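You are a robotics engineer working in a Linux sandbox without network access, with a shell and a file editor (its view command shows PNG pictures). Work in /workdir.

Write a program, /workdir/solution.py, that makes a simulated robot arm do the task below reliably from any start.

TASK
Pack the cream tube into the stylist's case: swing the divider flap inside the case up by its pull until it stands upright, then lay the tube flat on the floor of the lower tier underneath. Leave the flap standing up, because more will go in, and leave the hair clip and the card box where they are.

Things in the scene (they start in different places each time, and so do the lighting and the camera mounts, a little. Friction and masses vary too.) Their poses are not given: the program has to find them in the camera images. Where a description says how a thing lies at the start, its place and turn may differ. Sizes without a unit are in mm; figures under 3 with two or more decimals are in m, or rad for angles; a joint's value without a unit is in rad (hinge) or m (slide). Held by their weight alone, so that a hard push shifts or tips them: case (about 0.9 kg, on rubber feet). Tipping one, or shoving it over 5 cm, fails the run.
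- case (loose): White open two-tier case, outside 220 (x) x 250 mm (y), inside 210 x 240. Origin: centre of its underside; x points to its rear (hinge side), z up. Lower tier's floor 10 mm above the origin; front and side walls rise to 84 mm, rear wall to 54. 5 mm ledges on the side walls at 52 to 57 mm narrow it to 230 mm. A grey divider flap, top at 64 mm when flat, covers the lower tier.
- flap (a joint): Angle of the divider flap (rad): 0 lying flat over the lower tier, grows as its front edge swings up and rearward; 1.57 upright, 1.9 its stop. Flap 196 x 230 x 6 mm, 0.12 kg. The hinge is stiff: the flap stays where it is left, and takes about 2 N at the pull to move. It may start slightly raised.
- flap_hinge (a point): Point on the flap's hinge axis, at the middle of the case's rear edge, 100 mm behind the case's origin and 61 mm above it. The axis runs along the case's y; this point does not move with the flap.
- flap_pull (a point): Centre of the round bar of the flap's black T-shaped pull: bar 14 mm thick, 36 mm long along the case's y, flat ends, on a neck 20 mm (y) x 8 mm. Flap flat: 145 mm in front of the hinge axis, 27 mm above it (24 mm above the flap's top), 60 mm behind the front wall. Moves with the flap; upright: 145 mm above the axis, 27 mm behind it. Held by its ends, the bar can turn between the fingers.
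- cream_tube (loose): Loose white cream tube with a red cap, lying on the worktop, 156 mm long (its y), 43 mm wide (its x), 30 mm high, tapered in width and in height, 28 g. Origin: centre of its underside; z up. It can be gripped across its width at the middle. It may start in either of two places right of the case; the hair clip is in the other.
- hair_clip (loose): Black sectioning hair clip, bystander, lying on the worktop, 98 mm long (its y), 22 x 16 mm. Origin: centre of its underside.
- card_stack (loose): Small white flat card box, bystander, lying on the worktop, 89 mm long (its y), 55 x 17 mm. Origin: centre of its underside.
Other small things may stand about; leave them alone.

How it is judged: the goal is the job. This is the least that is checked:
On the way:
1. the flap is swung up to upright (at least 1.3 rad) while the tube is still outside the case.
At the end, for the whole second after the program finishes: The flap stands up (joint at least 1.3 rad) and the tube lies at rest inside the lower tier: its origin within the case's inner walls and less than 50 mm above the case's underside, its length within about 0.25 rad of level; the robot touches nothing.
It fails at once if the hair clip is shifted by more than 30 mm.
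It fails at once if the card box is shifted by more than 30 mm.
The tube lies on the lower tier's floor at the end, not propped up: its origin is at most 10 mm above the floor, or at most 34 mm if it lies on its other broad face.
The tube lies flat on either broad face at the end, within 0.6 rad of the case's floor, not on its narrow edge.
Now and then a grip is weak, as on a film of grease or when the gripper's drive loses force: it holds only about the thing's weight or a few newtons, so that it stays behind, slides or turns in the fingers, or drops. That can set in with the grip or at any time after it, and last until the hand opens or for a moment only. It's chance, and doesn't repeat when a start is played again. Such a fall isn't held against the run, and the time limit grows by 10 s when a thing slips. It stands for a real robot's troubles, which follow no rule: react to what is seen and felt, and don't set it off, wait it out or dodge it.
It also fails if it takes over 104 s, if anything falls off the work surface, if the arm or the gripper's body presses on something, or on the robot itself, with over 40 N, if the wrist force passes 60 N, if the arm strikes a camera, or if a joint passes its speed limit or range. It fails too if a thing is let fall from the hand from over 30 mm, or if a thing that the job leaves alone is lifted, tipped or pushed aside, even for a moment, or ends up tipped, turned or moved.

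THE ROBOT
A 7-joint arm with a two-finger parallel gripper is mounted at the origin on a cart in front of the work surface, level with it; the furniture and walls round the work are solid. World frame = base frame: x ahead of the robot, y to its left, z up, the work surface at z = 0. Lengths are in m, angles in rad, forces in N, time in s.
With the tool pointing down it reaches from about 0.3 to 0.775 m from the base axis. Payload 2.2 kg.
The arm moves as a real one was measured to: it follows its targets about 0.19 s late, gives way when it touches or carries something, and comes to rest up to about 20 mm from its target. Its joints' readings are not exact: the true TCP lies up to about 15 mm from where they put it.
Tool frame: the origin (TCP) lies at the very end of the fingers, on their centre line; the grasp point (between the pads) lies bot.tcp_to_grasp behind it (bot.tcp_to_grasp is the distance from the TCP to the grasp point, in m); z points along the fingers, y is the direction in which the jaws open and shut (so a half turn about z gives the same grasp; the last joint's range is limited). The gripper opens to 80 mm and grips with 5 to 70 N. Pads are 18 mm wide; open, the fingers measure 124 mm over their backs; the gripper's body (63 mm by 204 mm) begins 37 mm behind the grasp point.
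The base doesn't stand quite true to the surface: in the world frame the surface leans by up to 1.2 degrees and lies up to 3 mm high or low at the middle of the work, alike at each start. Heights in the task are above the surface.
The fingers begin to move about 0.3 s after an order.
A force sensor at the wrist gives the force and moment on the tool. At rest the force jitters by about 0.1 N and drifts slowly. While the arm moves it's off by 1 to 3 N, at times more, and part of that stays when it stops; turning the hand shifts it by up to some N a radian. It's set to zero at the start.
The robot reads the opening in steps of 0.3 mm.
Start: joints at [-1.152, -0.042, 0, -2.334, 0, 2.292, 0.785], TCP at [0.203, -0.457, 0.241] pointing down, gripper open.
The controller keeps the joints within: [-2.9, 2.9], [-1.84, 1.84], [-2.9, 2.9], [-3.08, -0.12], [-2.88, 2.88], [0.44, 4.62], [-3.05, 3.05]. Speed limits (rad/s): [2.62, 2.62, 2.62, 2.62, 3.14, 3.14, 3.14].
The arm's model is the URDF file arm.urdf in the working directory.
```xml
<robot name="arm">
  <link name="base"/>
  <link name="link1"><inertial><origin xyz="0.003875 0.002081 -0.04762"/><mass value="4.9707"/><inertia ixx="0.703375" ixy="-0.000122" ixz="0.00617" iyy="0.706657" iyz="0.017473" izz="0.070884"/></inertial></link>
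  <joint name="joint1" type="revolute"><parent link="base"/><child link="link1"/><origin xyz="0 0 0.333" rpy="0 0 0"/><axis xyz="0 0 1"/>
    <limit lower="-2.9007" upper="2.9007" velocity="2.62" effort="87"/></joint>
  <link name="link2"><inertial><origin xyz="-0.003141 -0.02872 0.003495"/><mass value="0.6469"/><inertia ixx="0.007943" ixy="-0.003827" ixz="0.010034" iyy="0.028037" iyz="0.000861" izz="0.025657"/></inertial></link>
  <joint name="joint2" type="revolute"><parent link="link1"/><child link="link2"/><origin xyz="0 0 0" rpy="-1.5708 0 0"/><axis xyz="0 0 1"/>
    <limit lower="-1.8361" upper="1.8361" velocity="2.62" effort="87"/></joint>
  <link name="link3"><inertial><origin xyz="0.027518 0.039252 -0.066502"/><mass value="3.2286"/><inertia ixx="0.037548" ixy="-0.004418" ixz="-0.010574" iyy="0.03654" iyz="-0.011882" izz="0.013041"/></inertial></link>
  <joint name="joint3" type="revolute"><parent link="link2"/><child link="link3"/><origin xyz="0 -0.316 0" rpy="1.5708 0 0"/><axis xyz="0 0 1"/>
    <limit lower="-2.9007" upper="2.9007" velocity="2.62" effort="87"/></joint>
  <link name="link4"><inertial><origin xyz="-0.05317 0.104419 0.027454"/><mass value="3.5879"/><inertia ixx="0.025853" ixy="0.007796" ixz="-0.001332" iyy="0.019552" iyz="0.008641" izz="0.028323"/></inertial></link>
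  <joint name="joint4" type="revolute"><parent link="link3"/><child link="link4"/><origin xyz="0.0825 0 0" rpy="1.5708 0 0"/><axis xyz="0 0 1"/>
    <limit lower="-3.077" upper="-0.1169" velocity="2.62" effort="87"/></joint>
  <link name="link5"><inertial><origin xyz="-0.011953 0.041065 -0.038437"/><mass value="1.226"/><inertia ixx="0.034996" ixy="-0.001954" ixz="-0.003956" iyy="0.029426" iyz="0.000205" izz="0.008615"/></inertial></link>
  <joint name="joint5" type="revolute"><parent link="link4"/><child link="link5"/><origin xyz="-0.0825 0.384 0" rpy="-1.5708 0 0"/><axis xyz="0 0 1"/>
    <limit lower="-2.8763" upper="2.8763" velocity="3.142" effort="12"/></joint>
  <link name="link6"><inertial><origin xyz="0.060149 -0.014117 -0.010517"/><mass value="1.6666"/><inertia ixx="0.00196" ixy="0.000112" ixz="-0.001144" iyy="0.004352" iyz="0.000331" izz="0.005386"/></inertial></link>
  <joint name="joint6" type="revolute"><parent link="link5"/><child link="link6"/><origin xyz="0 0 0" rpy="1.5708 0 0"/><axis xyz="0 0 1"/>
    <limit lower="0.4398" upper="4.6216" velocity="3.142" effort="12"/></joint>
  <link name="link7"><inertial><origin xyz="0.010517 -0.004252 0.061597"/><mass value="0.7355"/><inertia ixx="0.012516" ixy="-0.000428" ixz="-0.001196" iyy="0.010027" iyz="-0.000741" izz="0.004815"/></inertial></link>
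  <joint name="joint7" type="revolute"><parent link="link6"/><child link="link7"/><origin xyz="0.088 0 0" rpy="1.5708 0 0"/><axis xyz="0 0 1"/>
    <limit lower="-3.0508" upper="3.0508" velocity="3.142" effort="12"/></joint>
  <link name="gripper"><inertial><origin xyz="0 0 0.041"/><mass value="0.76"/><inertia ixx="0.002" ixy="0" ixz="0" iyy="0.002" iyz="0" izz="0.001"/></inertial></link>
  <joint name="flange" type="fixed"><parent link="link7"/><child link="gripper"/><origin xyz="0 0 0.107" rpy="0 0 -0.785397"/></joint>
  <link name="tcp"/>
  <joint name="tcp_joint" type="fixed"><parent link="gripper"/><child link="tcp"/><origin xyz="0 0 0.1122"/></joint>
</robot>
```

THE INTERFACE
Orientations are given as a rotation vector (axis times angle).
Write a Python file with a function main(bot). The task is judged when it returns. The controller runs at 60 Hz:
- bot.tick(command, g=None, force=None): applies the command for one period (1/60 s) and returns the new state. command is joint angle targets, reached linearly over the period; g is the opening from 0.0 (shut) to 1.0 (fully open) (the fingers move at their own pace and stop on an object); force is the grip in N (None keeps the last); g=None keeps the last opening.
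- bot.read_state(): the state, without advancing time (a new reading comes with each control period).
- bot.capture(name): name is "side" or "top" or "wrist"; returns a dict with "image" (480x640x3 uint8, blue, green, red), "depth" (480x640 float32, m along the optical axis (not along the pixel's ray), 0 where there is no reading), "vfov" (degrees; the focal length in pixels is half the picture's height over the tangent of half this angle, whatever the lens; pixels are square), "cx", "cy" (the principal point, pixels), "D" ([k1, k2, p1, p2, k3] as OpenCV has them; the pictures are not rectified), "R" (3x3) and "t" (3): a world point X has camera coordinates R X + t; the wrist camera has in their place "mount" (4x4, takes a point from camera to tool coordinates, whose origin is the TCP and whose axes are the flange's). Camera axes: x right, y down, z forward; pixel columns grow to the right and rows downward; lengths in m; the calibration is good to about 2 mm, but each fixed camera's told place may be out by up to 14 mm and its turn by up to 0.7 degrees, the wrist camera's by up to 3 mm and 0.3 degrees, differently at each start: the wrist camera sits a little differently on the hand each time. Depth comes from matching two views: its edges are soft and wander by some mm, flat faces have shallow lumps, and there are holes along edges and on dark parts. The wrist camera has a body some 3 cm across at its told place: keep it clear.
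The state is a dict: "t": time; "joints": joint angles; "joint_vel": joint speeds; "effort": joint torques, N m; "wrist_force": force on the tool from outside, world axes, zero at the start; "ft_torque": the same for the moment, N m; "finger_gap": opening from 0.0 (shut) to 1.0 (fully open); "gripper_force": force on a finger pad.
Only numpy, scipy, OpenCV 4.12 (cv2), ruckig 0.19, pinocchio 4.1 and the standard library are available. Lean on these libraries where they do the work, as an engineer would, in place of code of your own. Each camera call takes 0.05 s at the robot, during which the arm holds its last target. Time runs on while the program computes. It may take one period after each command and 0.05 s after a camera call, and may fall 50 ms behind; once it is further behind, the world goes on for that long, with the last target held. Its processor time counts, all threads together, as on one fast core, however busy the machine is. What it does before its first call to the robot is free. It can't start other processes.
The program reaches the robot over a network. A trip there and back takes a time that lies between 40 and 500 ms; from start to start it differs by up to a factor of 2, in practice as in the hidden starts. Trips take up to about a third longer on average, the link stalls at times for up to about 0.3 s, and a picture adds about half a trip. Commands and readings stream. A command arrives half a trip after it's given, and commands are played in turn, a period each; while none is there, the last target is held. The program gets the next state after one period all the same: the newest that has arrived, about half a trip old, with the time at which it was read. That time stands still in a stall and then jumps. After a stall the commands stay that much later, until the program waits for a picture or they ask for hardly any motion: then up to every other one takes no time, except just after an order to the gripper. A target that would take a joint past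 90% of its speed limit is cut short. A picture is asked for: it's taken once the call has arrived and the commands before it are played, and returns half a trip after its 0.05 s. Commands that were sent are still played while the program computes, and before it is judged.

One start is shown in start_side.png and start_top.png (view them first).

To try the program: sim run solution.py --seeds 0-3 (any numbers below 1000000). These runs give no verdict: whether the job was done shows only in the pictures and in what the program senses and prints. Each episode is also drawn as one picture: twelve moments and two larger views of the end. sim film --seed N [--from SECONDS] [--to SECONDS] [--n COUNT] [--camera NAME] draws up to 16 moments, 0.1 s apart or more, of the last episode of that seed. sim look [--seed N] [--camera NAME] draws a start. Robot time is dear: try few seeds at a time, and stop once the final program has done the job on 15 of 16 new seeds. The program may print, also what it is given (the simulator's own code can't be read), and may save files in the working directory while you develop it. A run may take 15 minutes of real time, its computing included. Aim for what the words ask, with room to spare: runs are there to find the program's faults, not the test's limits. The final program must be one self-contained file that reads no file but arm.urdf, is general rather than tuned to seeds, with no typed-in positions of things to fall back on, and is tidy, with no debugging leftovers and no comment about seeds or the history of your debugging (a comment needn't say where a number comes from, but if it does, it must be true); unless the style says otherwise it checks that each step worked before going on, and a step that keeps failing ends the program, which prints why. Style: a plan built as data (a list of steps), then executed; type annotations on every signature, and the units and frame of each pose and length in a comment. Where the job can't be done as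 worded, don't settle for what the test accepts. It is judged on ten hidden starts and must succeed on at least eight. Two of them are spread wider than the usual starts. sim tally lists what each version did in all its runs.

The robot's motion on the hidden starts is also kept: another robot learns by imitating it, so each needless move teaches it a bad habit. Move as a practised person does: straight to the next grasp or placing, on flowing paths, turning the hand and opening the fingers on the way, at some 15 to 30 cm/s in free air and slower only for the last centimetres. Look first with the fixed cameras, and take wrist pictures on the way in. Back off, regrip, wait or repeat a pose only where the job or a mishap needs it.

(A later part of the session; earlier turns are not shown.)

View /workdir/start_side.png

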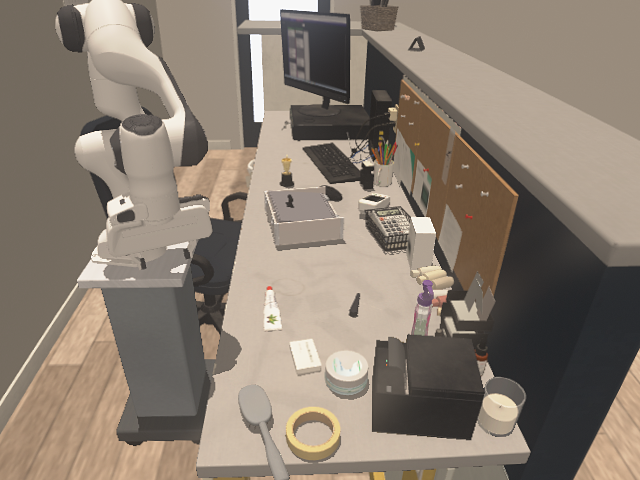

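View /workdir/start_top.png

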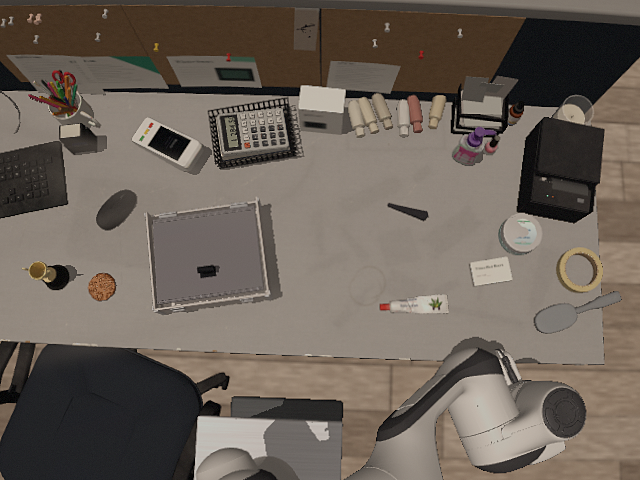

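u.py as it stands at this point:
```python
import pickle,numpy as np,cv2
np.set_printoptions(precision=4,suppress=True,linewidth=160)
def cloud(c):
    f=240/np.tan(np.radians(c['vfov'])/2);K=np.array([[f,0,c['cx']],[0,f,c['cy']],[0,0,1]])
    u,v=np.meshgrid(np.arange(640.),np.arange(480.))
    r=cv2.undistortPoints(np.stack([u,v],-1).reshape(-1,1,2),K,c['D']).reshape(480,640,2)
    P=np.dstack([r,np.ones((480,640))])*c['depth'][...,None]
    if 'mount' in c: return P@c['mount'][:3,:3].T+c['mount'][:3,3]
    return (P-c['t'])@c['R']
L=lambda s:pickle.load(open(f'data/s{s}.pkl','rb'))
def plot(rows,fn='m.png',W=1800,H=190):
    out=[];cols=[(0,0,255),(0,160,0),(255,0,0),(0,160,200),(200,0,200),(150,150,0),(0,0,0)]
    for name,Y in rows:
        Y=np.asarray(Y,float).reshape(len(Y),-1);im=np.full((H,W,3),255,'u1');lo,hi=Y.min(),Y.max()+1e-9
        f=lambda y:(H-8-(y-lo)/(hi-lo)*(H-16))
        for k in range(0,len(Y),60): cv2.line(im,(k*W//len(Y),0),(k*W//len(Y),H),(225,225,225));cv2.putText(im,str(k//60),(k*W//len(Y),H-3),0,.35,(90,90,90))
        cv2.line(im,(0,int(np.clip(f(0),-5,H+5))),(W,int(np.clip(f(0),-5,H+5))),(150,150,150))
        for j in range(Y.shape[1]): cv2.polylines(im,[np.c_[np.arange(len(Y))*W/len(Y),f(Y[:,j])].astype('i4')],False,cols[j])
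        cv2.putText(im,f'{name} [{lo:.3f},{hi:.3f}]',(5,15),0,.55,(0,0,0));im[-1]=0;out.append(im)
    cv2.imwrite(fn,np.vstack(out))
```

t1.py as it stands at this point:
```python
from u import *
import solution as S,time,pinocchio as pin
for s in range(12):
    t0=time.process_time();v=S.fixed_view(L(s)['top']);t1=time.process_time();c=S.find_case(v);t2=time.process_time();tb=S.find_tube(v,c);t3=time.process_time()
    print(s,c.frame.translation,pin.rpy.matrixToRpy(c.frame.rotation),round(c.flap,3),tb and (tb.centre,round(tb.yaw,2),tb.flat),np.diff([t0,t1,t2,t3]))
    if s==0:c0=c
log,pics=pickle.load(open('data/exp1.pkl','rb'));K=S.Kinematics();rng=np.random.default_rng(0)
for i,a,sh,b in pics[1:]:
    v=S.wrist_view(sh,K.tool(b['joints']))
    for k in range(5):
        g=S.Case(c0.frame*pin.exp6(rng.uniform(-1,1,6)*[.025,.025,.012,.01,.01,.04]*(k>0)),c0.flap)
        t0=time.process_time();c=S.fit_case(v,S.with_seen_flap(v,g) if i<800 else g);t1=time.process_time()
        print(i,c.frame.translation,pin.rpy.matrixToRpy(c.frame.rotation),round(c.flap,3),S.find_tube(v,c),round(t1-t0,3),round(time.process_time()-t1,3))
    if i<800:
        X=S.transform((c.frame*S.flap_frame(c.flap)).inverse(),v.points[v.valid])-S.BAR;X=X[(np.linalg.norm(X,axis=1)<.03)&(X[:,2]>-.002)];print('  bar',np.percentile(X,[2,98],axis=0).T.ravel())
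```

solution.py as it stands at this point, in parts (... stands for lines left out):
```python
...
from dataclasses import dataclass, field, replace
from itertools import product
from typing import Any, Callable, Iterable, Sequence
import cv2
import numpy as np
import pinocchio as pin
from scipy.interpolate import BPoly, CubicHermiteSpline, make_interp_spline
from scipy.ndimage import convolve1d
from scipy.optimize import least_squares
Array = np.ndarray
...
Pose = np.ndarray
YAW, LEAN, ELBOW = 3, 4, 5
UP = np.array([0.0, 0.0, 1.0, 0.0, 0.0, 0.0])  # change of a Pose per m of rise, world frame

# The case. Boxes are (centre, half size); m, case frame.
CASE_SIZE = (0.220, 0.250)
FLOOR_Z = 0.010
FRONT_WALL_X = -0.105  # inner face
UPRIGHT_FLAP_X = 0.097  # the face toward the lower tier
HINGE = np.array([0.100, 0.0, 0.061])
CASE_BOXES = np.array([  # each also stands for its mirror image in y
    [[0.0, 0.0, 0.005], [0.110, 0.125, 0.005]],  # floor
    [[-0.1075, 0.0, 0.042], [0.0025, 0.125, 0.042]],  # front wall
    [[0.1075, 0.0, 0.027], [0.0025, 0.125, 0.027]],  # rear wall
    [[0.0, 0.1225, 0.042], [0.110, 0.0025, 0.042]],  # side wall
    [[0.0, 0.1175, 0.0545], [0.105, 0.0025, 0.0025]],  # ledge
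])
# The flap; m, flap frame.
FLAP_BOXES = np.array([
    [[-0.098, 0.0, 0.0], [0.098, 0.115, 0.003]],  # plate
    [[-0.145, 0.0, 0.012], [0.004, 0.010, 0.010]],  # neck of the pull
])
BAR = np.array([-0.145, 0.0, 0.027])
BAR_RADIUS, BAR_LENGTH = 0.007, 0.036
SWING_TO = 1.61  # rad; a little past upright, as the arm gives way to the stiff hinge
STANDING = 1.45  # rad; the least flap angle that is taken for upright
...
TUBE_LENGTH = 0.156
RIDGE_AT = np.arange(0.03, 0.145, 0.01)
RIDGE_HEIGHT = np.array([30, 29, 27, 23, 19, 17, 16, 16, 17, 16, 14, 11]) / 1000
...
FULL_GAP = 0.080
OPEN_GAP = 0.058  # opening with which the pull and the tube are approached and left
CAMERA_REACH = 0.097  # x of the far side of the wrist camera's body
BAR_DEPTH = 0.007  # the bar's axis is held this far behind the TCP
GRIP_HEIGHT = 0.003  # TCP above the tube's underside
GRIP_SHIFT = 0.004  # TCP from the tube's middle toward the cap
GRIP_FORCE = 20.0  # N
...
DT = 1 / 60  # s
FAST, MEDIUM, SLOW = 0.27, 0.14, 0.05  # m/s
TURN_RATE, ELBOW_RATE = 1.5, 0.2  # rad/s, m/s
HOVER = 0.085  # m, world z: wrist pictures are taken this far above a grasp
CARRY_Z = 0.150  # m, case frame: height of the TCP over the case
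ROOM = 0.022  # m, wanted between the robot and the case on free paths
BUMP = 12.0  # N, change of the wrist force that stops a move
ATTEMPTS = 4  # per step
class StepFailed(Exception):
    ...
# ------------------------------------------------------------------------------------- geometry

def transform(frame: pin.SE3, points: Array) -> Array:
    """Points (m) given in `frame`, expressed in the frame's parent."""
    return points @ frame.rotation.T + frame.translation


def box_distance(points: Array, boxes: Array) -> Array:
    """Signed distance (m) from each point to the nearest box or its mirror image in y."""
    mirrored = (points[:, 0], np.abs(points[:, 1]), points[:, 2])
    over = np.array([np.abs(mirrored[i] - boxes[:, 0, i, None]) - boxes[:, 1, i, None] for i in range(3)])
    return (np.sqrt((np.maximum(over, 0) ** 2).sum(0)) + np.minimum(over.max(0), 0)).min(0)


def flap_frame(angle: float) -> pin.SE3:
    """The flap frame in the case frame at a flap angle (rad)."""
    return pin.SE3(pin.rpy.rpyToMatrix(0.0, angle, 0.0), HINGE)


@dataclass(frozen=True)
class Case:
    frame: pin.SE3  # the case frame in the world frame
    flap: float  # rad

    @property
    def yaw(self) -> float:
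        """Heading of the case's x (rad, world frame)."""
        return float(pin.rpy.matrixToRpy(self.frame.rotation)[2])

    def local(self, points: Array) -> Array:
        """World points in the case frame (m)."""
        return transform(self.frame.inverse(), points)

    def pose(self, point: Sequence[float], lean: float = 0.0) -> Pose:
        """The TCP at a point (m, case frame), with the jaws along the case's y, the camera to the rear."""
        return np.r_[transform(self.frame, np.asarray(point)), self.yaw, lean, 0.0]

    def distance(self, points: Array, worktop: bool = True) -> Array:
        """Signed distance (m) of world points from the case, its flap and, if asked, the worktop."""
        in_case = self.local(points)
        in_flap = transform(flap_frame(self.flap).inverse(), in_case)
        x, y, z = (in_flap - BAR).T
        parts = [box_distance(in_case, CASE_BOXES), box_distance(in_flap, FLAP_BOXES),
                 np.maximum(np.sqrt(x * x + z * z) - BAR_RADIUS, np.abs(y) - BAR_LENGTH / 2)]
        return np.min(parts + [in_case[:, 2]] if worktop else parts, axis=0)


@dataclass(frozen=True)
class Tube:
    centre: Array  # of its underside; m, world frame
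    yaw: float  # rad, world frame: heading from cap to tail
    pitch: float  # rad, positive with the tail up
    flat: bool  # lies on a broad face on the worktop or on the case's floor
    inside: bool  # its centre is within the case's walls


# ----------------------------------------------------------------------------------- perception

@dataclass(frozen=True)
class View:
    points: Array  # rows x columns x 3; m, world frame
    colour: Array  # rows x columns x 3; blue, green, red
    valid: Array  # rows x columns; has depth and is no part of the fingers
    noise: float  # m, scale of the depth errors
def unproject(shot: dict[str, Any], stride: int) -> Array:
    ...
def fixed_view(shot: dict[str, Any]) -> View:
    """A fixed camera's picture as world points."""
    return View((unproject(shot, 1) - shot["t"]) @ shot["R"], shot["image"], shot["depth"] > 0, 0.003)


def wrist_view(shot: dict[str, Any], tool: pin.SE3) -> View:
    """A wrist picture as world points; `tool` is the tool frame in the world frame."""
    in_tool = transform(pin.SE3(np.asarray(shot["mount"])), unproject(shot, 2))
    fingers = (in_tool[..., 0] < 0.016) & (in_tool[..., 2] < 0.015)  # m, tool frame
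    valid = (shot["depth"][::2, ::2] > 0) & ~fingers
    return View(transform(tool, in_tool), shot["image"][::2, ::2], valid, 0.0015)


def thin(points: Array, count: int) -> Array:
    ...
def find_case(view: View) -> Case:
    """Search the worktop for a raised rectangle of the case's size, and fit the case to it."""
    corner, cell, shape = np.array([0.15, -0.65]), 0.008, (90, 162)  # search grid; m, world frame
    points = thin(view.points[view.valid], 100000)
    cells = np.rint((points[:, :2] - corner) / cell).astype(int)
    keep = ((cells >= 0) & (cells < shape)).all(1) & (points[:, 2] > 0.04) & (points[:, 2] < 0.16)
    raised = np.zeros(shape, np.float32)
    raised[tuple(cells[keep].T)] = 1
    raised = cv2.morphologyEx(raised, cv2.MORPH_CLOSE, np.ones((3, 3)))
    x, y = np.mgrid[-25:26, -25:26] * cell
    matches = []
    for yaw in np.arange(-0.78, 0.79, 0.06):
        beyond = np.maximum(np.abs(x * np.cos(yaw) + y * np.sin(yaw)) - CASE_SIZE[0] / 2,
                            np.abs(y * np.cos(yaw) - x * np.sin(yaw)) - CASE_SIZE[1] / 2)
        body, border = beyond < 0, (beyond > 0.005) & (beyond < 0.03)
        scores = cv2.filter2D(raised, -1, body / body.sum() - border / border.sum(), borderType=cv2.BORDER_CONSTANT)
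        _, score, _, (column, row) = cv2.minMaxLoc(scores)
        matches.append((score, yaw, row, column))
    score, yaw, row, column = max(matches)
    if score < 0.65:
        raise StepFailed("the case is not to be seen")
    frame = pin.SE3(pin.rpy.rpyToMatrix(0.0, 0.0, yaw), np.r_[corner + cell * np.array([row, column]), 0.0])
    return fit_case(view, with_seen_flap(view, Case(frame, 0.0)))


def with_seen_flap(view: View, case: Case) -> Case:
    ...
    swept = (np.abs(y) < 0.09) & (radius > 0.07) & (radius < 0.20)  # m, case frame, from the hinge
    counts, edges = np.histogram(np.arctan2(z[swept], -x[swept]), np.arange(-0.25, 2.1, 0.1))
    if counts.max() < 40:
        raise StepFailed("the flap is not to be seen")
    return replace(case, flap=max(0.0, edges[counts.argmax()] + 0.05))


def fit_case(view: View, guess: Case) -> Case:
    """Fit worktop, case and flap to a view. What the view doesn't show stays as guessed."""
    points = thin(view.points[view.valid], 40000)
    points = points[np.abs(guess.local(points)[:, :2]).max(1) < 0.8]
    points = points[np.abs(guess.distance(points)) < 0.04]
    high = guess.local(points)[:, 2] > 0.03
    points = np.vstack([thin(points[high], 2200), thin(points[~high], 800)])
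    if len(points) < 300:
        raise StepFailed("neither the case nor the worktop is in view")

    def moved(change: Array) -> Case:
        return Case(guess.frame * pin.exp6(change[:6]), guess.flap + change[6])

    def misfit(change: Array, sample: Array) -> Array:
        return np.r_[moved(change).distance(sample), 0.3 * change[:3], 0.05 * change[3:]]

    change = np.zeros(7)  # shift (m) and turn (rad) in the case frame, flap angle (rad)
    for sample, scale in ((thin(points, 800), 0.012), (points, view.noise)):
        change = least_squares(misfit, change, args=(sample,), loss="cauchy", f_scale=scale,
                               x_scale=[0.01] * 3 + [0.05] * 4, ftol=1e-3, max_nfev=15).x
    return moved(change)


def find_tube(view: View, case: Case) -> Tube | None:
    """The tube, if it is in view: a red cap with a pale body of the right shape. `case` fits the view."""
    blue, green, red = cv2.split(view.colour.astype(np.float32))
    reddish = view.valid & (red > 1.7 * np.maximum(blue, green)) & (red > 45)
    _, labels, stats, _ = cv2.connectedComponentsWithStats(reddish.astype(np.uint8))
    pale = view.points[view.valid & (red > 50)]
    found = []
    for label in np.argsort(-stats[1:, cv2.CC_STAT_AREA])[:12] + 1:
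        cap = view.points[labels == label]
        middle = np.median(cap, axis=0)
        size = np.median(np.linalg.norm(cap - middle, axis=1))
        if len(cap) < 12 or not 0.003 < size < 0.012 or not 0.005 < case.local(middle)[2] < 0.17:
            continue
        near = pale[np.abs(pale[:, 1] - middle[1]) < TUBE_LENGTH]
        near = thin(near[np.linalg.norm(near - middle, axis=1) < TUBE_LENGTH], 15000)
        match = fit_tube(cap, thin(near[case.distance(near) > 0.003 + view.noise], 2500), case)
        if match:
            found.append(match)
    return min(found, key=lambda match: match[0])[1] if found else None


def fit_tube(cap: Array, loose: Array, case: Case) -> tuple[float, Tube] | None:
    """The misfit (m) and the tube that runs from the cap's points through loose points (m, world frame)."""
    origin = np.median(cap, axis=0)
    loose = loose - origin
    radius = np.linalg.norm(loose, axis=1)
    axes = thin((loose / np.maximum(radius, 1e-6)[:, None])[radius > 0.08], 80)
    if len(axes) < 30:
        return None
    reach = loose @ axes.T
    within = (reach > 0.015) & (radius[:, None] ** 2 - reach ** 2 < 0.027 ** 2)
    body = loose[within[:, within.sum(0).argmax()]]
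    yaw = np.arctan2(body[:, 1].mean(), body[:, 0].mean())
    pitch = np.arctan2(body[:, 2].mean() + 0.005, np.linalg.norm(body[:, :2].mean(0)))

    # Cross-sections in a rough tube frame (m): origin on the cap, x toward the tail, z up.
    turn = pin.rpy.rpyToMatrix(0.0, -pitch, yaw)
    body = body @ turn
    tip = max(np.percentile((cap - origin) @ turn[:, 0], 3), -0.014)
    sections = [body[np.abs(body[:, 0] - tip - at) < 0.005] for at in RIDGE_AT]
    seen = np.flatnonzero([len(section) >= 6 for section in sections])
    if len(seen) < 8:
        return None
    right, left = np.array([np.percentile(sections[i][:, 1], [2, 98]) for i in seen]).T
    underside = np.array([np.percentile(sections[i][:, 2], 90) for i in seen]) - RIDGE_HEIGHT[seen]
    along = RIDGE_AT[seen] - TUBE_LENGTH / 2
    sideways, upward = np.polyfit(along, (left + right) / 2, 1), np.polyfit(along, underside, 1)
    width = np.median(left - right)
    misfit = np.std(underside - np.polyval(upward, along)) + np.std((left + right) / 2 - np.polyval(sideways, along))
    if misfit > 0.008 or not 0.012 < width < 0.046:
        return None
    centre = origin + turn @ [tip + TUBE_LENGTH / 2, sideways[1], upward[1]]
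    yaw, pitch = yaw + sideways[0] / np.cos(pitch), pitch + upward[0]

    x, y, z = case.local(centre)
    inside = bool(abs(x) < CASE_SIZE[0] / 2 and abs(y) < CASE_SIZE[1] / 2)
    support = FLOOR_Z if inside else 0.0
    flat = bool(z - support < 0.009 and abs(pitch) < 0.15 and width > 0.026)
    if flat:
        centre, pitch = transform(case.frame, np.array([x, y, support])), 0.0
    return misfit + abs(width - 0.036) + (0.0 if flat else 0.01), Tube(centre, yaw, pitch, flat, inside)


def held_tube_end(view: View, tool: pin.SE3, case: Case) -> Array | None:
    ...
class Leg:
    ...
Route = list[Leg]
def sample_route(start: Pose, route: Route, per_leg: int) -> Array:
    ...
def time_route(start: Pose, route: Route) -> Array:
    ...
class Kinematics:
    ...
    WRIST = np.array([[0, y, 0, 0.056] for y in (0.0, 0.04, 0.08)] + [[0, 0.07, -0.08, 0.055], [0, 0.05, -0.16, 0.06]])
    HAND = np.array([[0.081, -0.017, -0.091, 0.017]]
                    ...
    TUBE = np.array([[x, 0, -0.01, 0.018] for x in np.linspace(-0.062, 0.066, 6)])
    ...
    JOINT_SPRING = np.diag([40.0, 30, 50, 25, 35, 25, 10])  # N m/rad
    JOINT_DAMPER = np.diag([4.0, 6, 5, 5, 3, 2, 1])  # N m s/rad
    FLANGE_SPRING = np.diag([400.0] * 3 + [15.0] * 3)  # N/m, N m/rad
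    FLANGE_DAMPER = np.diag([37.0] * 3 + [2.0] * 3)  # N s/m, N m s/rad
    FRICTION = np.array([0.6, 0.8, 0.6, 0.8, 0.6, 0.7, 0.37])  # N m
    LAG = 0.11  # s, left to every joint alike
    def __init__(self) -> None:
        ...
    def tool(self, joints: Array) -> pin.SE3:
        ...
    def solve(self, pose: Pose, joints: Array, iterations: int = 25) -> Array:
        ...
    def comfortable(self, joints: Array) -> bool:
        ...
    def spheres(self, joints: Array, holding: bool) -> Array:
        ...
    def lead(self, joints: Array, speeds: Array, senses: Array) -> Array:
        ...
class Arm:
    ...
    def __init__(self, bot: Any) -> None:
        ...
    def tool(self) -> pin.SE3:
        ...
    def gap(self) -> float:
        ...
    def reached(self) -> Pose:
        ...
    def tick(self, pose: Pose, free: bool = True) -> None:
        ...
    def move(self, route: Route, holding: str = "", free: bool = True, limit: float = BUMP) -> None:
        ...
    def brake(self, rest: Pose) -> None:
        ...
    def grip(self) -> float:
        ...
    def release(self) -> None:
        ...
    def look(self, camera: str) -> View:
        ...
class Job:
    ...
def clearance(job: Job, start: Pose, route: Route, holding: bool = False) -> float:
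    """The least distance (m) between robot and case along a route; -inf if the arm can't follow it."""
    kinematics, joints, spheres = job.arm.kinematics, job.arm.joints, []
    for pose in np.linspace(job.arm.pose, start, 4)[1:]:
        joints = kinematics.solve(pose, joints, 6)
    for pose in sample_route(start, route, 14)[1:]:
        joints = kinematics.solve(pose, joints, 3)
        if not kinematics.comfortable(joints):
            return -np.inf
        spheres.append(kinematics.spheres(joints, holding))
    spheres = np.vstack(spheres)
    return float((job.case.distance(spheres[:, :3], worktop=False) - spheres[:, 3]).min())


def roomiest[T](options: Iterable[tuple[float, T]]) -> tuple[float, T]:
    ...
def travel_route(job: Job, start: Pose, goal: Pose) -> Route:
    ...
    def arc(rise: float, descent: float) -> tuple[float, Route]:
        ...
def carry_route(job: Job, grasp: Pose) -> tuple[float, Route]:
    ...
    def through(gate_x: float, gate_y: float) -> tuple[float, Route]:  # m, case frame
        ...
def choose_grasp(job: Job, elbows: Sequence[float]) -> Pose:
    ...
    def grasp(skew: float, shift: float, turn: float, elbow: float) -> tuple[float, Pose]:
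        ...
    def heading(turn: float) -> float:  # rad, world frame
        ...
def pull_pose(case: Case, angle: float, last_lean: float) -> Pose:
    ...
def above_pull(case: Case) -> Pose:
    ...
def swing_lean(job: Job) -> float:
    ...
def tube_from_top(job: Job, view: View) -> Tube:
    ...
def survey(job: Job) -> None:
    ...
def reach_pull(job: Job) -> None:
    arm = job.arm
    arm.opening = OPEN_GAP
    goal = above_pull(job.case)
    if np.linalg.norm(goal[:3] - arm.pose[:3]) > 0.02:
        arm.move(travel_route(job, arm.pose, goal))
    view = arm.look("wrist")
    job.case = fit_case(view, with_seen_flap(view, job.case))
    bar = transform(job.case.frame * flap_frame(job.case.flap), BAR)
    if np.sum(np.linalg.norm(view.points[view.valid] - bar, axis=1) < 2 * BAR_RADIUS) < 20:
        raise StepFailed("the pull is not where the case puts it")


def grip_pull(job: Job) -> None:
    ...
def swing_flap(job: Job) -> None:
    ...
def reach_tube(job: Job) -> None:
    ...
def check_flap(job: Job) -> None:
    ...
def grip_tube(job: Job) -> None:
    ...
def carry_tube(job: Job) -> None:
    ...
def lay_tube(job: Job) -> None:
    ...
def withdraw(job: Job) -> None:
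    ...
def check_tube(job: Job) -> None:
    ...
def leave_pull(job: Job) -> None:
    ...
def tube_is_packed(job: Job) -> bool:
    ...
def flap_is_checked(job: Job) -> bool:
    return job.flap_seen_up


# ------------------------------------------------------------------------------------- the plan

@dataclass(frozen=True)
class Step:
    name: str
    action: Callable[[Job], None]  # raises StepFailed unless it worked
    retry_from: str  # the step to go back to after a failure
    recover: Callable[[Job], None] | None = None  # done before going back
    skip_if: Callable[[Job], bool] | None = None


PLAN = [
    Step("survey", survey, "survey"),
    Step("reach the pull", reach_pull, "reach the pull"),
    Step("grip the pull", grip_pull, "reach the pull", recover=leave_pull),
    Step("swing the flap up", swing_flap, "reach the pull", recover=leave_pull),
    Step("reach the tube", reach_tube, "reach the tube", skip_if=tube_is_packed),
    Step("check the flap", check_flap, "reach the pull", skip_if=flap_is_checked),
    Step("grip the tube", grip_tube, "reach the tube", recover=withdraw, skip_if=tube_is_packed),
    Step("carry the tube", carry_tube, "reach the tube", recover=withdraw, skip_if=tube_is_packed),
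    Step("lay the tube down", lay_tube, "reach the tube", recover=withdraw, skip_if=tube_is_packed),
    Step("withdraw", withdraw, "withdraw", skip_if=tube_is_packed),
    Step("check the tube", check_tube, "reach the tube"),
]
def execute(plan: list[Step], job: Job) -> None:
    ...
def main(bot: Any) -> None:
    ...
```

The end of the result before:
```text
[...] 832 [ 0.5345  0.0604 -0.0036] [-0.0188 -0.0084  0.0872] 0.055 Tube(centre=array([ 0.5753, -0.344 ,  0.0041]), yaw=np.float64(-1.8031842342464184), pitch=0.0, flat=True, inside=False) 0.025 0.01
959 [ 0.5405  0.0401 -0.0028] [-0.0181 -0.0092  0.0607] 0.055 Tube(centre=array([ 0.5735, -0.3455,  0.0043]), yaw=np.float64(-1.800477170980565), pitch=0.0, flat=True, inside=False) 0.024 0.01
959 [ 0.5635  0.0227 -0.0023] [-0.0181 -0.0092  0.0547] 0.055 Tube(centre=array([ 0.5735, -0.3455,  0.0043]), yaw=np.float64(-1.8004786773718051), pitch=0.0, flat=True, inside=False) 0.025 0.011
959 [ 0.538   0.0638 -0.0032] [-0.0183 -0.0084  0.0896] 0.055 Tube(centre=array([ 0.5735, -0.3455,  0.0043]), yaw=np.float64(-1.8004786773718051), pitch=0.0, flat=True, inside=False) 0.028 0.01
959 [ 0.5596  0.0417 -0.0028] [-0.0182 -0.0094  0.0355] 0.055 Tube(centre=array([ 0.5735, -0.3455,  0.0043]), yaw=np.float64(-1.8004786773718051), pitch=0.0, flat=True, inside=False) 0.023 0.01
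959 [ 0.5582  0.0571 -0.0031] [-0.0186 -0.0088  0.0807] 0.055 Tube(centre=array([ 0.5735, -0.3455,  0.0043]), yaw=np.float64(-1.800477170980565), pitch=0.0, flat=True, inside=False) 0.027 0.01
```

```bash
cd /workdir; cat > ed.py <<'E'
def sub(a,b,fn='solution.py'):
    s=open(fn).read();assert s.count(a)==1,(s.count(a),a);open(fn,'w').write(s.replace(a,b))
def between(a,z,b,fn='solution.py'):
    s=open(fn).read();i=s.index(a);j=s.index(z,i+1);open(fn,'w').write(s[:i]+b+s[j:])
E
python3 - <<'E'
from ed import *
between('CASE_BOXES =','# The flap;','''CASE_BOXES = np.array([
    [[0.0, 0.0, 0.005], [0.110, 0.125, 0.005]],  # floor
    [[-0.1075, 0.0, 0.042], [0.0025, 0.125, 0.042]],  # front wall
    [[0.1075, 0.0, 0.027], [0.0025, 0.125, 0.027]],  # rear wall
    *([[0.0, y, 0.042], [0.110, 0.0025, 0.042]] for y in (-0.1225, 0.1225)),  # side walls
    *([[0.0, y, 0.0545], [0.105, 0.0025, 0.0025]] for y in (-0.1175, 0.1175)),  # ledges
])
''')
between('def box_distance','def flap_frame','''def box_distance(points: Array, boxes: Array) -> Array:
    """Signed distance (m) from each point to the nearest box, both in one frame."""
    over = np.array([np.abs(points[:, i] - boxes[:, 0, i, None]) - boxes[:, 1, i, None] for i in range(3)])
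    return (np.sqrt((np.maximum(over, 0) ** 2).sum(0)) + np.minimum(over.max(0), 0)).min(0)


def faces_toward(eye: Array, boxes: Array) -> Array:
    """The faces that are turned to an eye (m, in the boxes' frame), as boxes without thickness."""
    return np.array([[centre + axis * half * np.sign(eye - centre), half * (1 - axis)]
                     for centre, half in boxes for axis in np.eye(3) if abs(axis @ (eye - centre)) > axis @ half])


''')
between('    def distance(','@dataclass','''    def distance(self, points: Array, case_boxes: Array = CASE_BOXES, flap_boxes: Array = FLAP_BOXES) -> Array:
        """Signed distance (m) of world points from the case, its flap and the pull."""
        in_case = self.local(points)
        in_flap = transform(flap_frame(self.flap).inverse(), in_case)
        x, y, z = (in_flap - BAR).T
        from_bar = np.maximum(np.sqrt(x * x + z * z) - BAR_RADIUS, np.abs(y) - BAR_LENGTH / 2)
        return np.min([box_distance(in_case, case_boxes), box_distance(in_flap, flap_boxes), from_bar], axis=0)


''')
sub(', worktop=False) - sph',') - sph')
sub('''    noise: float  # m, scale''','''    eye: Array  # the camera's place; m, world frame
    noise: float  # m, scale''')
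sub('''    return View((unproject(shot, 1) - shot["t"]) @ shot["R"], shot["image"], shot["depth"] > 0, 0.003)''','''    camera = pin.SE3(np.asarray(shot["R"]), np.asarray(shot["t"])).inverse()
    return View(transform(camera, unproject(shot, 1)), shot["image"], shot["depth"] > 0, camera.translation, 0.003)''')
sub('''    in_tool = transform(pin.SE3(np.asarray(shot["mount"])), unproject(shot, 2))''','''    mount = pin.SE3(np.asarray(shot["mount"]))
    in_tool = transform(mount, unproject(shot, 2))''')
sub('valid, 0.0015)','valid, (tool * mount).translation, 0.0015)')
between('def fit_case','def find_tube','''def level_case(view: View, guess: Case) -> Case:
    """The case stood on the plane of the worktop, as the worktop and the case's open floor show it."""
    x, y, z = guess.local(thin(view.points[view.valid], 8000)).T
    beyond = np.maximum(np.abs(x) - CASE_SIZE[0] / 2, np.abs(y) - CASE_SIZE[1] / 2)
    z = z - FLOOR_Z * (beyond < 0)
    terms, plane = np.column_stack([x, y, np.ones_like(x)]), np.zeros(3)
    for tolerance in (0.03, 0.012, 0.006, 2 * view.noise, 1.5 * view.noise):  # m
        level = (np.abs(z - terms @ plane) < tolerance) & (np.abs(beyond) > 0.015)
        if level.sum() < 100:
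            return guess
        # The slopes are damped, so that a narrow strip of worktop can't tip the plane.
        plane = np.linalg.solve(terms[level].T @ terms[level] + np.diag([0.05, 0.05, 0]), terms[level].T @ z[level])
    return replace(guess, frame=guess.frame * pin.exp6(np.array([0, 0, plane[2], plane[1], -plane[0], 0])))


def fit_case(view: View, guess: Case) -> Case:
    """Fit the case's place and the flap's angle to a view. What the view doesn't show stays as guessed."""
    guess = level_case(view, guess)
    points = view.points[view.valid]
    x, y, z = guess.local(points).T
    points = thin(points[(np.abs(x) < 0.22) & (np.abs(y) < 0.18) & (z > 0.045)], 3500)  # m, case frame
    points = points[guess.distance(points) < 0.04]
    if len(points) < 100:
        return guess
    eye = guess.local(view.eye)
    faces = faces_toward(eye, CASE_BOXES), faces_toward(flap_frame(guess.flap).actInv(eye), FLAP_BOXES)

    def moved(change: Array) -> Case:
        return Case(guess.frame * pin.exp6(np.array([change[0], change[1], 0, 0, 0, change[2]])), guess.flap + change[3])

    def misfit(change: Array, sample: Array) -> Array:
        return np.concatenate([moved(change).distance(sample, *faces), [0.2, 0.2, 0.03, 0.03] * change])

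    change = np.zeros(4)  # x, y (m) and yaw (rad) in the case frame; flap angle (rad)
    for sample, scale in ((points[::2], 0.012), (points, view.noise)):
        change = least_squares(misfit, change, args=(sample,), loss="cauchy", f_scale=scale,
                               x_scale=[0.01, 0.01, 0.05, 0.05], ftol=3e-4, max_nfev=20).x
    return moved(change)


''')
sub('return fit_case(view, with_seen_flap(view, Case(frame, 0.0)))','return fit_case(view, with_seen_flap(view, level_case(view, Case(frame, 0.0))))')
sub('''        near = thin(near[np.linalg.norm(near - middle, axis=1) < TUBE_LENGTH], 15000)
''','''        near = near[np.linalg.norm(near - middle, axis=1) < TUBE_LENGTH]
        near = thin(near[case.local(near)[:, 2] > 0.003 + view.noise], 15000)
''')
sub('''    flat = bool(z - s''','''    if z - TUBE_LENGTH / 2 * abs(np.sin(pitch)) > 0.04 and case.distance(centre[None])[0] > TUBE_LENGTH / 2:
        return None  # rests neither on the worktop nor on the case
    flat = bool(z - s''')
sub('''    if len(seen) < 8:''','''    if len(seen) < 8:''')
E
sed -i 's/S.with_seen_flap(v,g)/S.with_seen_flap(v,S.level_case(v,g))/' t1.py
sed -i 's/job.case = fit_case(view, with_seen_flap(view, job.case))/job.case = fit_case(view, with_seen_flap(view, level_case(view, job.case)))/' solution.py
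OMP_NUM_THREADS=1 OPENBLAS_NUM_THREADS=1 python3 t1.py | cut -c1-190
```

```text
0 [0.5404 0.0372 0.0042] [0.0042 0.0148 0.0557] 0.062 (array([ 0.5751, -0.3441,  0.0024]), np.float64(-1.84), True) [0.0348 0.1219 0.0369]
1 [ 0.5586  0.0898 -0.0016] [ 0.0106  0.0156 -0.0421] 0.169 (array([ 0.5765, -0.2246, -0.0054]), np.float64(-1.29), True) [0.0291 0.1086 0.0318]
2 [0.4991 0.1302 0.0143] [ 0.0057  0.0089 -0.1138] 0.119 (array([ 0.5503, -0.2512,  0.0114]), np.float64(-2.16), True) [0.0285 0.1141 0.0424]
3 [ 0.5601 -0.0701  0.0068] [-0.0056  0.0156  0.0344] 0.017 (array([ 0.5615, -0.3463,  0.0084]), np.float64(-1.43), True) [0.0289 0.1065 0.0419]
4 [ 0.5341  0.0014 -0.0111] [-0.0001  0.0179 -0.2144] 0.133 (array([ 0.5281, -0.2988, -0.0121]), np.float64(-1.67), True) [0.0286 0.1105 0.0383]
5 [ 0.5456  0.0933 -0.0027] [ 0.0006  0.0142 -0.1671] 0.121 (array([ 0.6697, -0.2205, -0.0053]), np.float64(-1.57), True) [0.0277 0.1    0.0386]
6 [0.5629 0.1463 0.0042] [-0.0035  0.0094  0.1228] 0.084 (array([ 0.5243, -0.2304,  0.0063]), np.float64(-0.96), True) [0.0282 0.1137 0.0446]
7 [0.541  0.1055 0.0062] [ 0.0031  0.0026 -0.2721] 0.001 (array([ 0.5475, -0.2855,  0.0048]), np.float64(-1.15), True) [0.0281 0.1195 0.041 ]
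8 [0.4358 0.2174 0.0117] [0.0046 0.0133 0.1937] 0.07 (array([ 0.4165, -0.3   ,  0.0109]), np.float64(-1.83), True) [0.0292 0.1118 0.04  ]
9 [0.5537 0.1439 0.003 ] [ 0.0013  0.0106 -0.0089] 0.091 (array([ 0.372 , -0.3172,  0.0043]), np.float64(-2.06), True) [0.029  0.1176 0.039 ]
10 [ 0.4661 -0.0024  0.0052] [ 0.0085  0.017  -0.2087] 0.097 (array([ 0.439 , -0.3099,  0.002 ]), np.float64(-1.79), True) [0.0298 0.1079 0.0419]
11 [ 0.5048  0.019  -0.    ] [-0.0043  0.0193 -0.2845] 0.031 (array([ 0.4659, -0.3204,  0.0003]), np.float64(-1.21), True) [0.0306 0.1169 0.0524]
213 [0.5403 0.0312 0.0071] [-0.0013 -0.0134  0.0567] 0.07 None 0.035 0.003
213 [0.5403 0.0312 0.0071] [-0.0013 -0.0134  0.0567] 0.07 None 0.038 0.003
213 [0.5402 0.0312 0.0071] [-0.0013 -0.0133  0.0575] 0.07 None 0.041 0.002
213 [0.5402 0.0312 0.0071] [-0.0013 -0.0133  0.0585] 0.07 None 0.033 0.002
213 [0.5403 0.0312 0.0071] [-0.0013 -0.0134  0.0567] 0.07 None 0.035 0.003
  bar [-0.0052  0.0065 -0.0166  0.0167 -0.0008  0.0078]
332 [0.5393 0.0316 0.0071] [-0.0009 -0.0136  0.0591] 0.071 None 0.034 0.003
332 [0.5393 0.0317 0.0071] [-0.0009 -0.0136  0.059 ] 0.071 None 0.038 0.002
332 [0.5393 0.0316 0.0071] [-0.0009 -0.0136  0.0591] 0.071 None 0.034 0.003
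332 [0.5392 0.0317 0.0071] [-0.0009 -0.0136  0.0589] 0.071 None 0.037 0.002
332 [0.5392 0.0317 0.0071] [-0.0009 -0.0136  0.0577] 0.071 None 0.039 0.002
  bar [-0.0065  0.0068 -0.0163  0.0168 -0.0007  0.0077]
481 [0.5382 0.0325 0.0072] [-0.0005 -0.0139  0.058 ] 0.071 None 0.036 0.002
481 [0.5382 0.0325 0.0072] [-0.0005 -0.0139  0.0581] 0.071 None 0.044 0.002
481 [0.5382 0.0325 0.0072] [-0.0005 -0.0139  0.0581] 0.071 None 0.039 0.002
481 [0.5382 0.0325 0.0072] [-0.0005 -0.0139  0.0581] 0.071 None 0.041 0.003
481 [0.5382 0.0325 0.0072] [-0.0005 -0.0139  0.0581] 0.071 None 0.037 0.003
  bar [-0.0056  0.007  -0.0169  0.0167 -0.0013  0.0073]
658 [0.5402 0.0275 0.0034] [-0.0098 -0.0143  0.0526] 0.071 None 0.039 0.004
658 [0.5403 0.0275 0.0034] [-0.0098 -0.0143  0.0533] 0.071 None 0.05 0.004
658 [0.5402 0.0274 0.0034] [-0.0098 -0.0143  0.053 ] 0.07 None 0.044 0.004
658 [0.5402 0.0275 0.0034] [-0.0098 -0.0143  0.0525] 0.071 None 0.044 0.004
658 [0.5402 0.0275 0.0034] [-0.0098 -0.0143  0.0528] 0.071 None 0.045 0.003
  bar [-0.0126  0.0066 -0.0168  0.0162 -0.0015  0.0073]
832 [ 0.5404  0.0371 -0.0031] [-0.0184 -0.0089  0.0559] 0.062 Tube(centre=array([ 0.5754, -0.344 ,  0.0041]), yaw=np.float64(-1.802936418312939), pitch=0.0, flat=True, inside=False) 0.005 0.
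832 [ 0.5604  0.0246 -0.0027] [-0.0184 -0.0089  0.0603] 0.062 Tube(centre=array([ 0.5752, -0.344 ,  0.0041]), yaw=np.float64(-1.79717287187829), pitch=0.0, flat=True, inside=False) 0.005 0.0
832 [ 0.5555  0.0411 -0.003 ] [-0.0185 -0.0087  0.0661] 0.062 Tube(centre=array([ 0.5752, -0.344 ,  0.0041]), yaw=np.float64(-1.79717287187829), pitch=0.0, flat=True, inside=False) 0.005 0.0
832 [ 0.5636  0.0315 -0.0028] [-0.0181 -0.0095  0.0276] 0.062 Tube(centre=array([ 0.5754, -0.344 ,  0.0041]), yaw=np.float64(-1.802936418312939), pitch=0.0, flat=True, inside=False) 0.005 0.
832 [ 0.5342  0.0574 -0.0035] [-0.0186 -0.0085  0.0822] 0.062 Tube(centre=array([ 0.5753, -0.344 ,  0.0041]), yaw=np.float64(-1.8034751173861483), pitch=0.0, flat=True, inside=False) 0.005 0
959 [ 0.5404  0.0371 -0.0027] [-0.0178 -0.0092  0.0559] 0.062 Tube(centre=array([ 0.5734, -0.3455,  0.0042]), yaw=np.float64(-1.804613892129296), pitch=0.0, flat=True, inside=False) 0.005 0.
959 [ 0.5636  0.0195 -0.0022] [-0.0178 -0.0093  0.0503] 0.062 Tube(centre=array([ 0.5734, -0.3455,  0.0042]), yaw=np.float64(-1.8004328336581332), pitch=0.0, flat=True, inside=False) 0.005 0
959 [ 0.5382  0.0607 -0.0032] [-0.0181 -0.0087  0.0849] 0.062 Tube(centre=array([ 0.5734, -0.3455,  0.0042]), yaw=np.float64(-1.8004328336581332), pitch=0.0, flat=True, inside=False) 0.005 0
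959 [ 0.5594  0.0385 -0.0026] [-0.0176 -0.0097  0.0303] 0.062 Tube(centre=array([ 0.5734, -0.3455,  0.0042]), yaw=np.float64(-1.804613892129296), pitch=0.0, flat=True, inside=False) 0.005 0.
959 [ 0.5583  0.0539 -0.0029] [-0.018  -0.0089  0.0757] 0.062 Tube(centre=array([ 0.5734, -0.3455,  0.0042]), yaw=np.float64(-1.804613892129296), pitch=0.0, flat=True, inside=False) 0.005 0.
```

```bash
cd /workdir; cat > t2.py <<'E'
from u import *
import solution as S,time,pinocchio as pin
from dataclasses import replace
class Fake:
    def __init__(s): s.q=np.array([-1.152,-.042,0,-2.334,0,2.292,.785]);s.t=0;s.g=1;s.log=[]
    def read_state(s): return dict(t=s.t,joints=s.q,finger_gap=s.g,wrist_force=np.zeros(3),gripper_force=20.)
    def tick(s,c,g,f):
        s.t+=1/60;s.g=max(g,.45);s.log.append((c,s.arm.joints,s.arm.pose));s.q=s.log[max(-25,-len(s.log))][1];s.arm.trim*=0;return s.read_state()
rng=np.random.default_rng(1);R=[]
while len(R)<120:
    c=S.Case(pin.SE3(pin.rpy.rpyToMatrix(0,0,rng.uniform(-.32,.32)),np.array([rng.uniform(.42,.6),rng.uniform(-.08,.25),0])),rng.uniform(0,.2))
    tb=S.Tube(np.array([rng.uniform(.33,.7),rng.uniform(-.43,-.13),0]),-1.57+rng.uniform(-.8,.8),0.,True,False)
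    if c.local(tb.centre)[1]>-.215 or np.linalg.norm(c.frame.translation)>.61 or np.linalg.norm(tb.centre)>.75: continue
    b=Fake();a=b.arm=S.Arm(b);j=S.Job(a,a.pose);j.case=c;j.tube=tb;out=[];t0=time.process_time()
    def room(i,h=False,j0=0):
        sp=np.vstack([a.kinematics.spheres(l[1],h) for l in b.log[i::4]]);out.append((j.case.distance(sp[:,:3])-sp[:,3]).min()*1e3)
    try:
        a.move(S.travel_route(j,a.pose,S.above_pull(c)));S.grip_pull(j);S.swing_flap(j);lean=a.pose[4];j.case=replace(j.case,flap=1.58)
        i=len(b.log);S.reach_tube(j);room(i);room(i+50);i=len(b.log);a.move([S.Leg([j.grasp],.1)]);room(i);i=len(b.log);a.move(S.carry_route(j,j.grasp)[1]);room(i);room(i+25,True)
    except S.StepFailed as e: print('FAIL',e,c.frame.translation,c.yaw,tb);continue
    Q=np.array([l[0] for l in b.log]);v=abs(np.diff(Q,axis=0)).max()*60
    err=max(np.linalg.norm(a.kinematics.tool(l[1]).translation-l[2][:3]) for l in b.log)
    R.append(out+[lean,j.grasp[5],v,b.t,err*1e3,max(l[2][2] for l in b.log),time.process_time()-t0])
    if min(out[1:])<14 or v>2: print(np.round(R[-1],2),c.frame.translation[:2],round(c.yaw,2),c.local(tb.centre)[:2],round(tb.yaw,2),abs(np.diff(Q,axis=0)).max(0).argmax())
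print(np.percentile(R,[0,5,50,95,100],axis=0).round(2))
E
OMP_NUM_THREADS=1 OPENBLAS_NUM_THREADS=1 python3 t2.py
cat > dbg_tail.py <<'E'

import pickle as _pk
_main=main
class _Rec:
    def __init__(s,b): s.b=b;s.log=[];s.pics=[];s.arm=None;s.step=''
    def read_state(s): return s.b.read_state()
    def tick(s,c,g=None,f=None):
        g,f=_fault(s,g,f);st=s.b.tick(c,g,f);a=s.job.arm;s.log.append((a.pose,c,st,a.error,a.trim,s.step));return st
    def capture(s,n):
        c=s.b.capture(n);k=getattr(s.job,'case',None);s.pics.append((s.step,n,c,s.b.read_state(),k and (k.frame.homogeneous,k.flap),len(s.log)));return c
def _fault(r,g,f): return g,f
def main(bot):
    np.set_printoptions(precision=4,suppress=True,linewidth=200)
    r=_Rec(bot)
    def wrap(name,fn):
        def f(job):
            r.job=job;r.step=name;r.n0=len(r.log)
            try: fn(job)
            finally:
                a=job.arm;F=max([np.linalg.norm(l[2]['wrist_force']) for l in r.log[r.n0:]]+[0])
                print(f"{a.state['t']:5.1f} {name:18s} F{F:4.1f} gap{a.gap*1e3:5.1f} err{(a.error*1e3).round(1)} case{job.case.frame.translation} {job.case.yaw:.3f} flap {job.case.flap:.2f}"+(f" tube{job.case.local(job.tube.centre)} {job.tube.yaw-job.case.yaw:.2f} {job.tube.pitch:.2f} el{a.pose[5]:.2f}" if name in('grip the tube','withdraw','recover') else ''))
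        return f
    PLAN[:]=[replace(s,action=wrap(s.name,s.action),recover=s.recover and wrap('recover',s.recover)) for s in PLAN]
    try: _main(r)
    finally:
        k=int(r.pics[0][2]['image'].sum())%100000;print('log',k);_pk.dump((r.log,r.pics),open(f'/workdir/data/r{k}.pkl','wb'))
E
cat > pl.py <<'E'
from u import *
import sys,solution as S
log,pics=pickle.load(open(f'data/r{sys.argv[1]}.pkl','rb'));K=S.Kinematics()
G=lambda k:np.array([l[2][k] for l in log])
V=np.array([np.linalg.norm((S.pin.computeFrameJacobian(K.model,K.data,q,K.tcp)@v)[:3]) for q,v in zip(G('joints'),G('joint_vel'))])
plot([('pose',[l[0][:3] for l in log]),('speed',V),('err',[np.clip(l[3]*1e3,-15,15) for l in log]),('trim',[l[4]*1e3 for l in log]),('qd',np.diff([l[1] for l in log],axis=0)*60),('F',G('wrist_force')),('gap/grip',np.c_[G('finger_gap')*80,G('gripper_force')])],H=160)
I=[cv2.resize(p[2]['image'],(450,338)) for p in pics[1:]];I+=[I[0]*0]*(-len(I)%4)
cv2.imwrite('m.png',np.vstack([cv2.imread('m.png')]+[np.hstack(I[i:i+4]) for i in range(0,len(I),4)]))
E
```

```text
[ 4.   35.49 89.13 28.66 28.65  0.42  0.    4.01 12.37  0.27  0.31  0.11] [0.423  0.0829] 0.0 [ 0.0119 -0.2884] -1.66 2
[ 4.   25.71 61.43 20.87 13.96  0.42  0.    1.24 12.48  0.02  0.31  0.13] [0.5203 0.0847] 0.03 [ 0.0154 -0.2253] -1.64 3
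[  4.    27.81 136.67  23.13  22.19   0.42   0.     2.11  12.97   0.12   0.29   0.1 ] [0.4301 0.0472] 0.22 [ 0.0403 -0.4206] -1.73 2
[  4.    29.75 187.39  26.26  26.43   0.42   0.     5.34  13.53   0.39   0.3    0.1 ] [0.4205 0.0407] 0.31 [ 0.0002 -0.4796] -2.26 2
[ 4.   20.1  30.29 28.66 28.66  0.42 -0.2  48.65 12.37 12.93  0.31  0.13] [ 0.5103 -0.0054] 0.18 [ 0.1167 -0.2233] -2.09 1
[ 4.   23.03 25.54 25.52 25.51  0.42  0.    2.52 12.08  0.16  0.28  0.1 ] [ 0.4324 -0.0503] -0.27 [ 0.1776 -0.3045] -1.53 2
FAIL the tube lies where the hand has no room to grip it [ 0.4268 -0.0462  0.    ] 0.0014721829522884036 Tube(centre=array([ 0.6467, -0.3002,  0.    ]), yaw=-2.3640330203417794, pitch=0.0, flat=True, inside=False)
[ 4.   28.34 33.31 28.67 28.66  0.42 -0.07  5.05 12.23  0.23  0.28  0.11] [ 0.4653 -0.0434] -0.08 [ 0.1894 -0.3012] -1.01 2
[  4.    33.01 163.65  28.66  28.66   0.42   0.     3.48  13.43   0.25   0.3    0.1 ] [0.4351 0.024 ] 0.29 [-0.2156 -0.398 ] -2.3 2
[ 4.   35.   44.71 28.65 13.87  0.42  0.    1.18 12.52  0.02  0.31  0.14] [0.4801 0.0252] 0.24 [-0.0859 -0.2197] -1.78 6
[ 4.   27.78 82.38 28.66 28.66  0.42  0.    3.62 12.68  0.22  0.29  0.1 ] [0.4213 0.0637] 0.3 [-0.1303 -0.2456] -1.82 2
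[ 4.   22.64 39.03 20.93 21.34  0.42 -0.14  8.55 12.02  2.66  0.28  0.11] [ 0.4793 -0.0386] -0.18 [ 0.1556 -0.2661] -0.89 0
FAIL the tube lies where the hand has no room to grip it [0.4567 0.0199 0.    ] -0.0488446328580352 Tube(centre=array([ 0.6256, -0.2332,  0.    ]), yaw=-2.3045511506495497, pitch=0.0, flat=True, inside=False)
[[  3.99  19.08  20.76  18.6   13.87   0.18  -0.2    0.87  11.85   0.02   0.28   0.09]
 [  4.    21.84  38.75  21.99  21.31   0.24   0.     0.89  12.08   0.02   0.28   0.09]
 [  4.    30.43 138.    28.65  28.65   0.42   0.     1.27  13.23   0.02   0.3    0.11]
 [  4.    35.55 287.18  28.67  28.67   0.42   0.     3.49  14.79   0.22   0.31   0.12]
 [  4.    36.   364.59  28.71  28.7    0.42   0.    48.65  15.58  12.93   0.31   0.14]]
```

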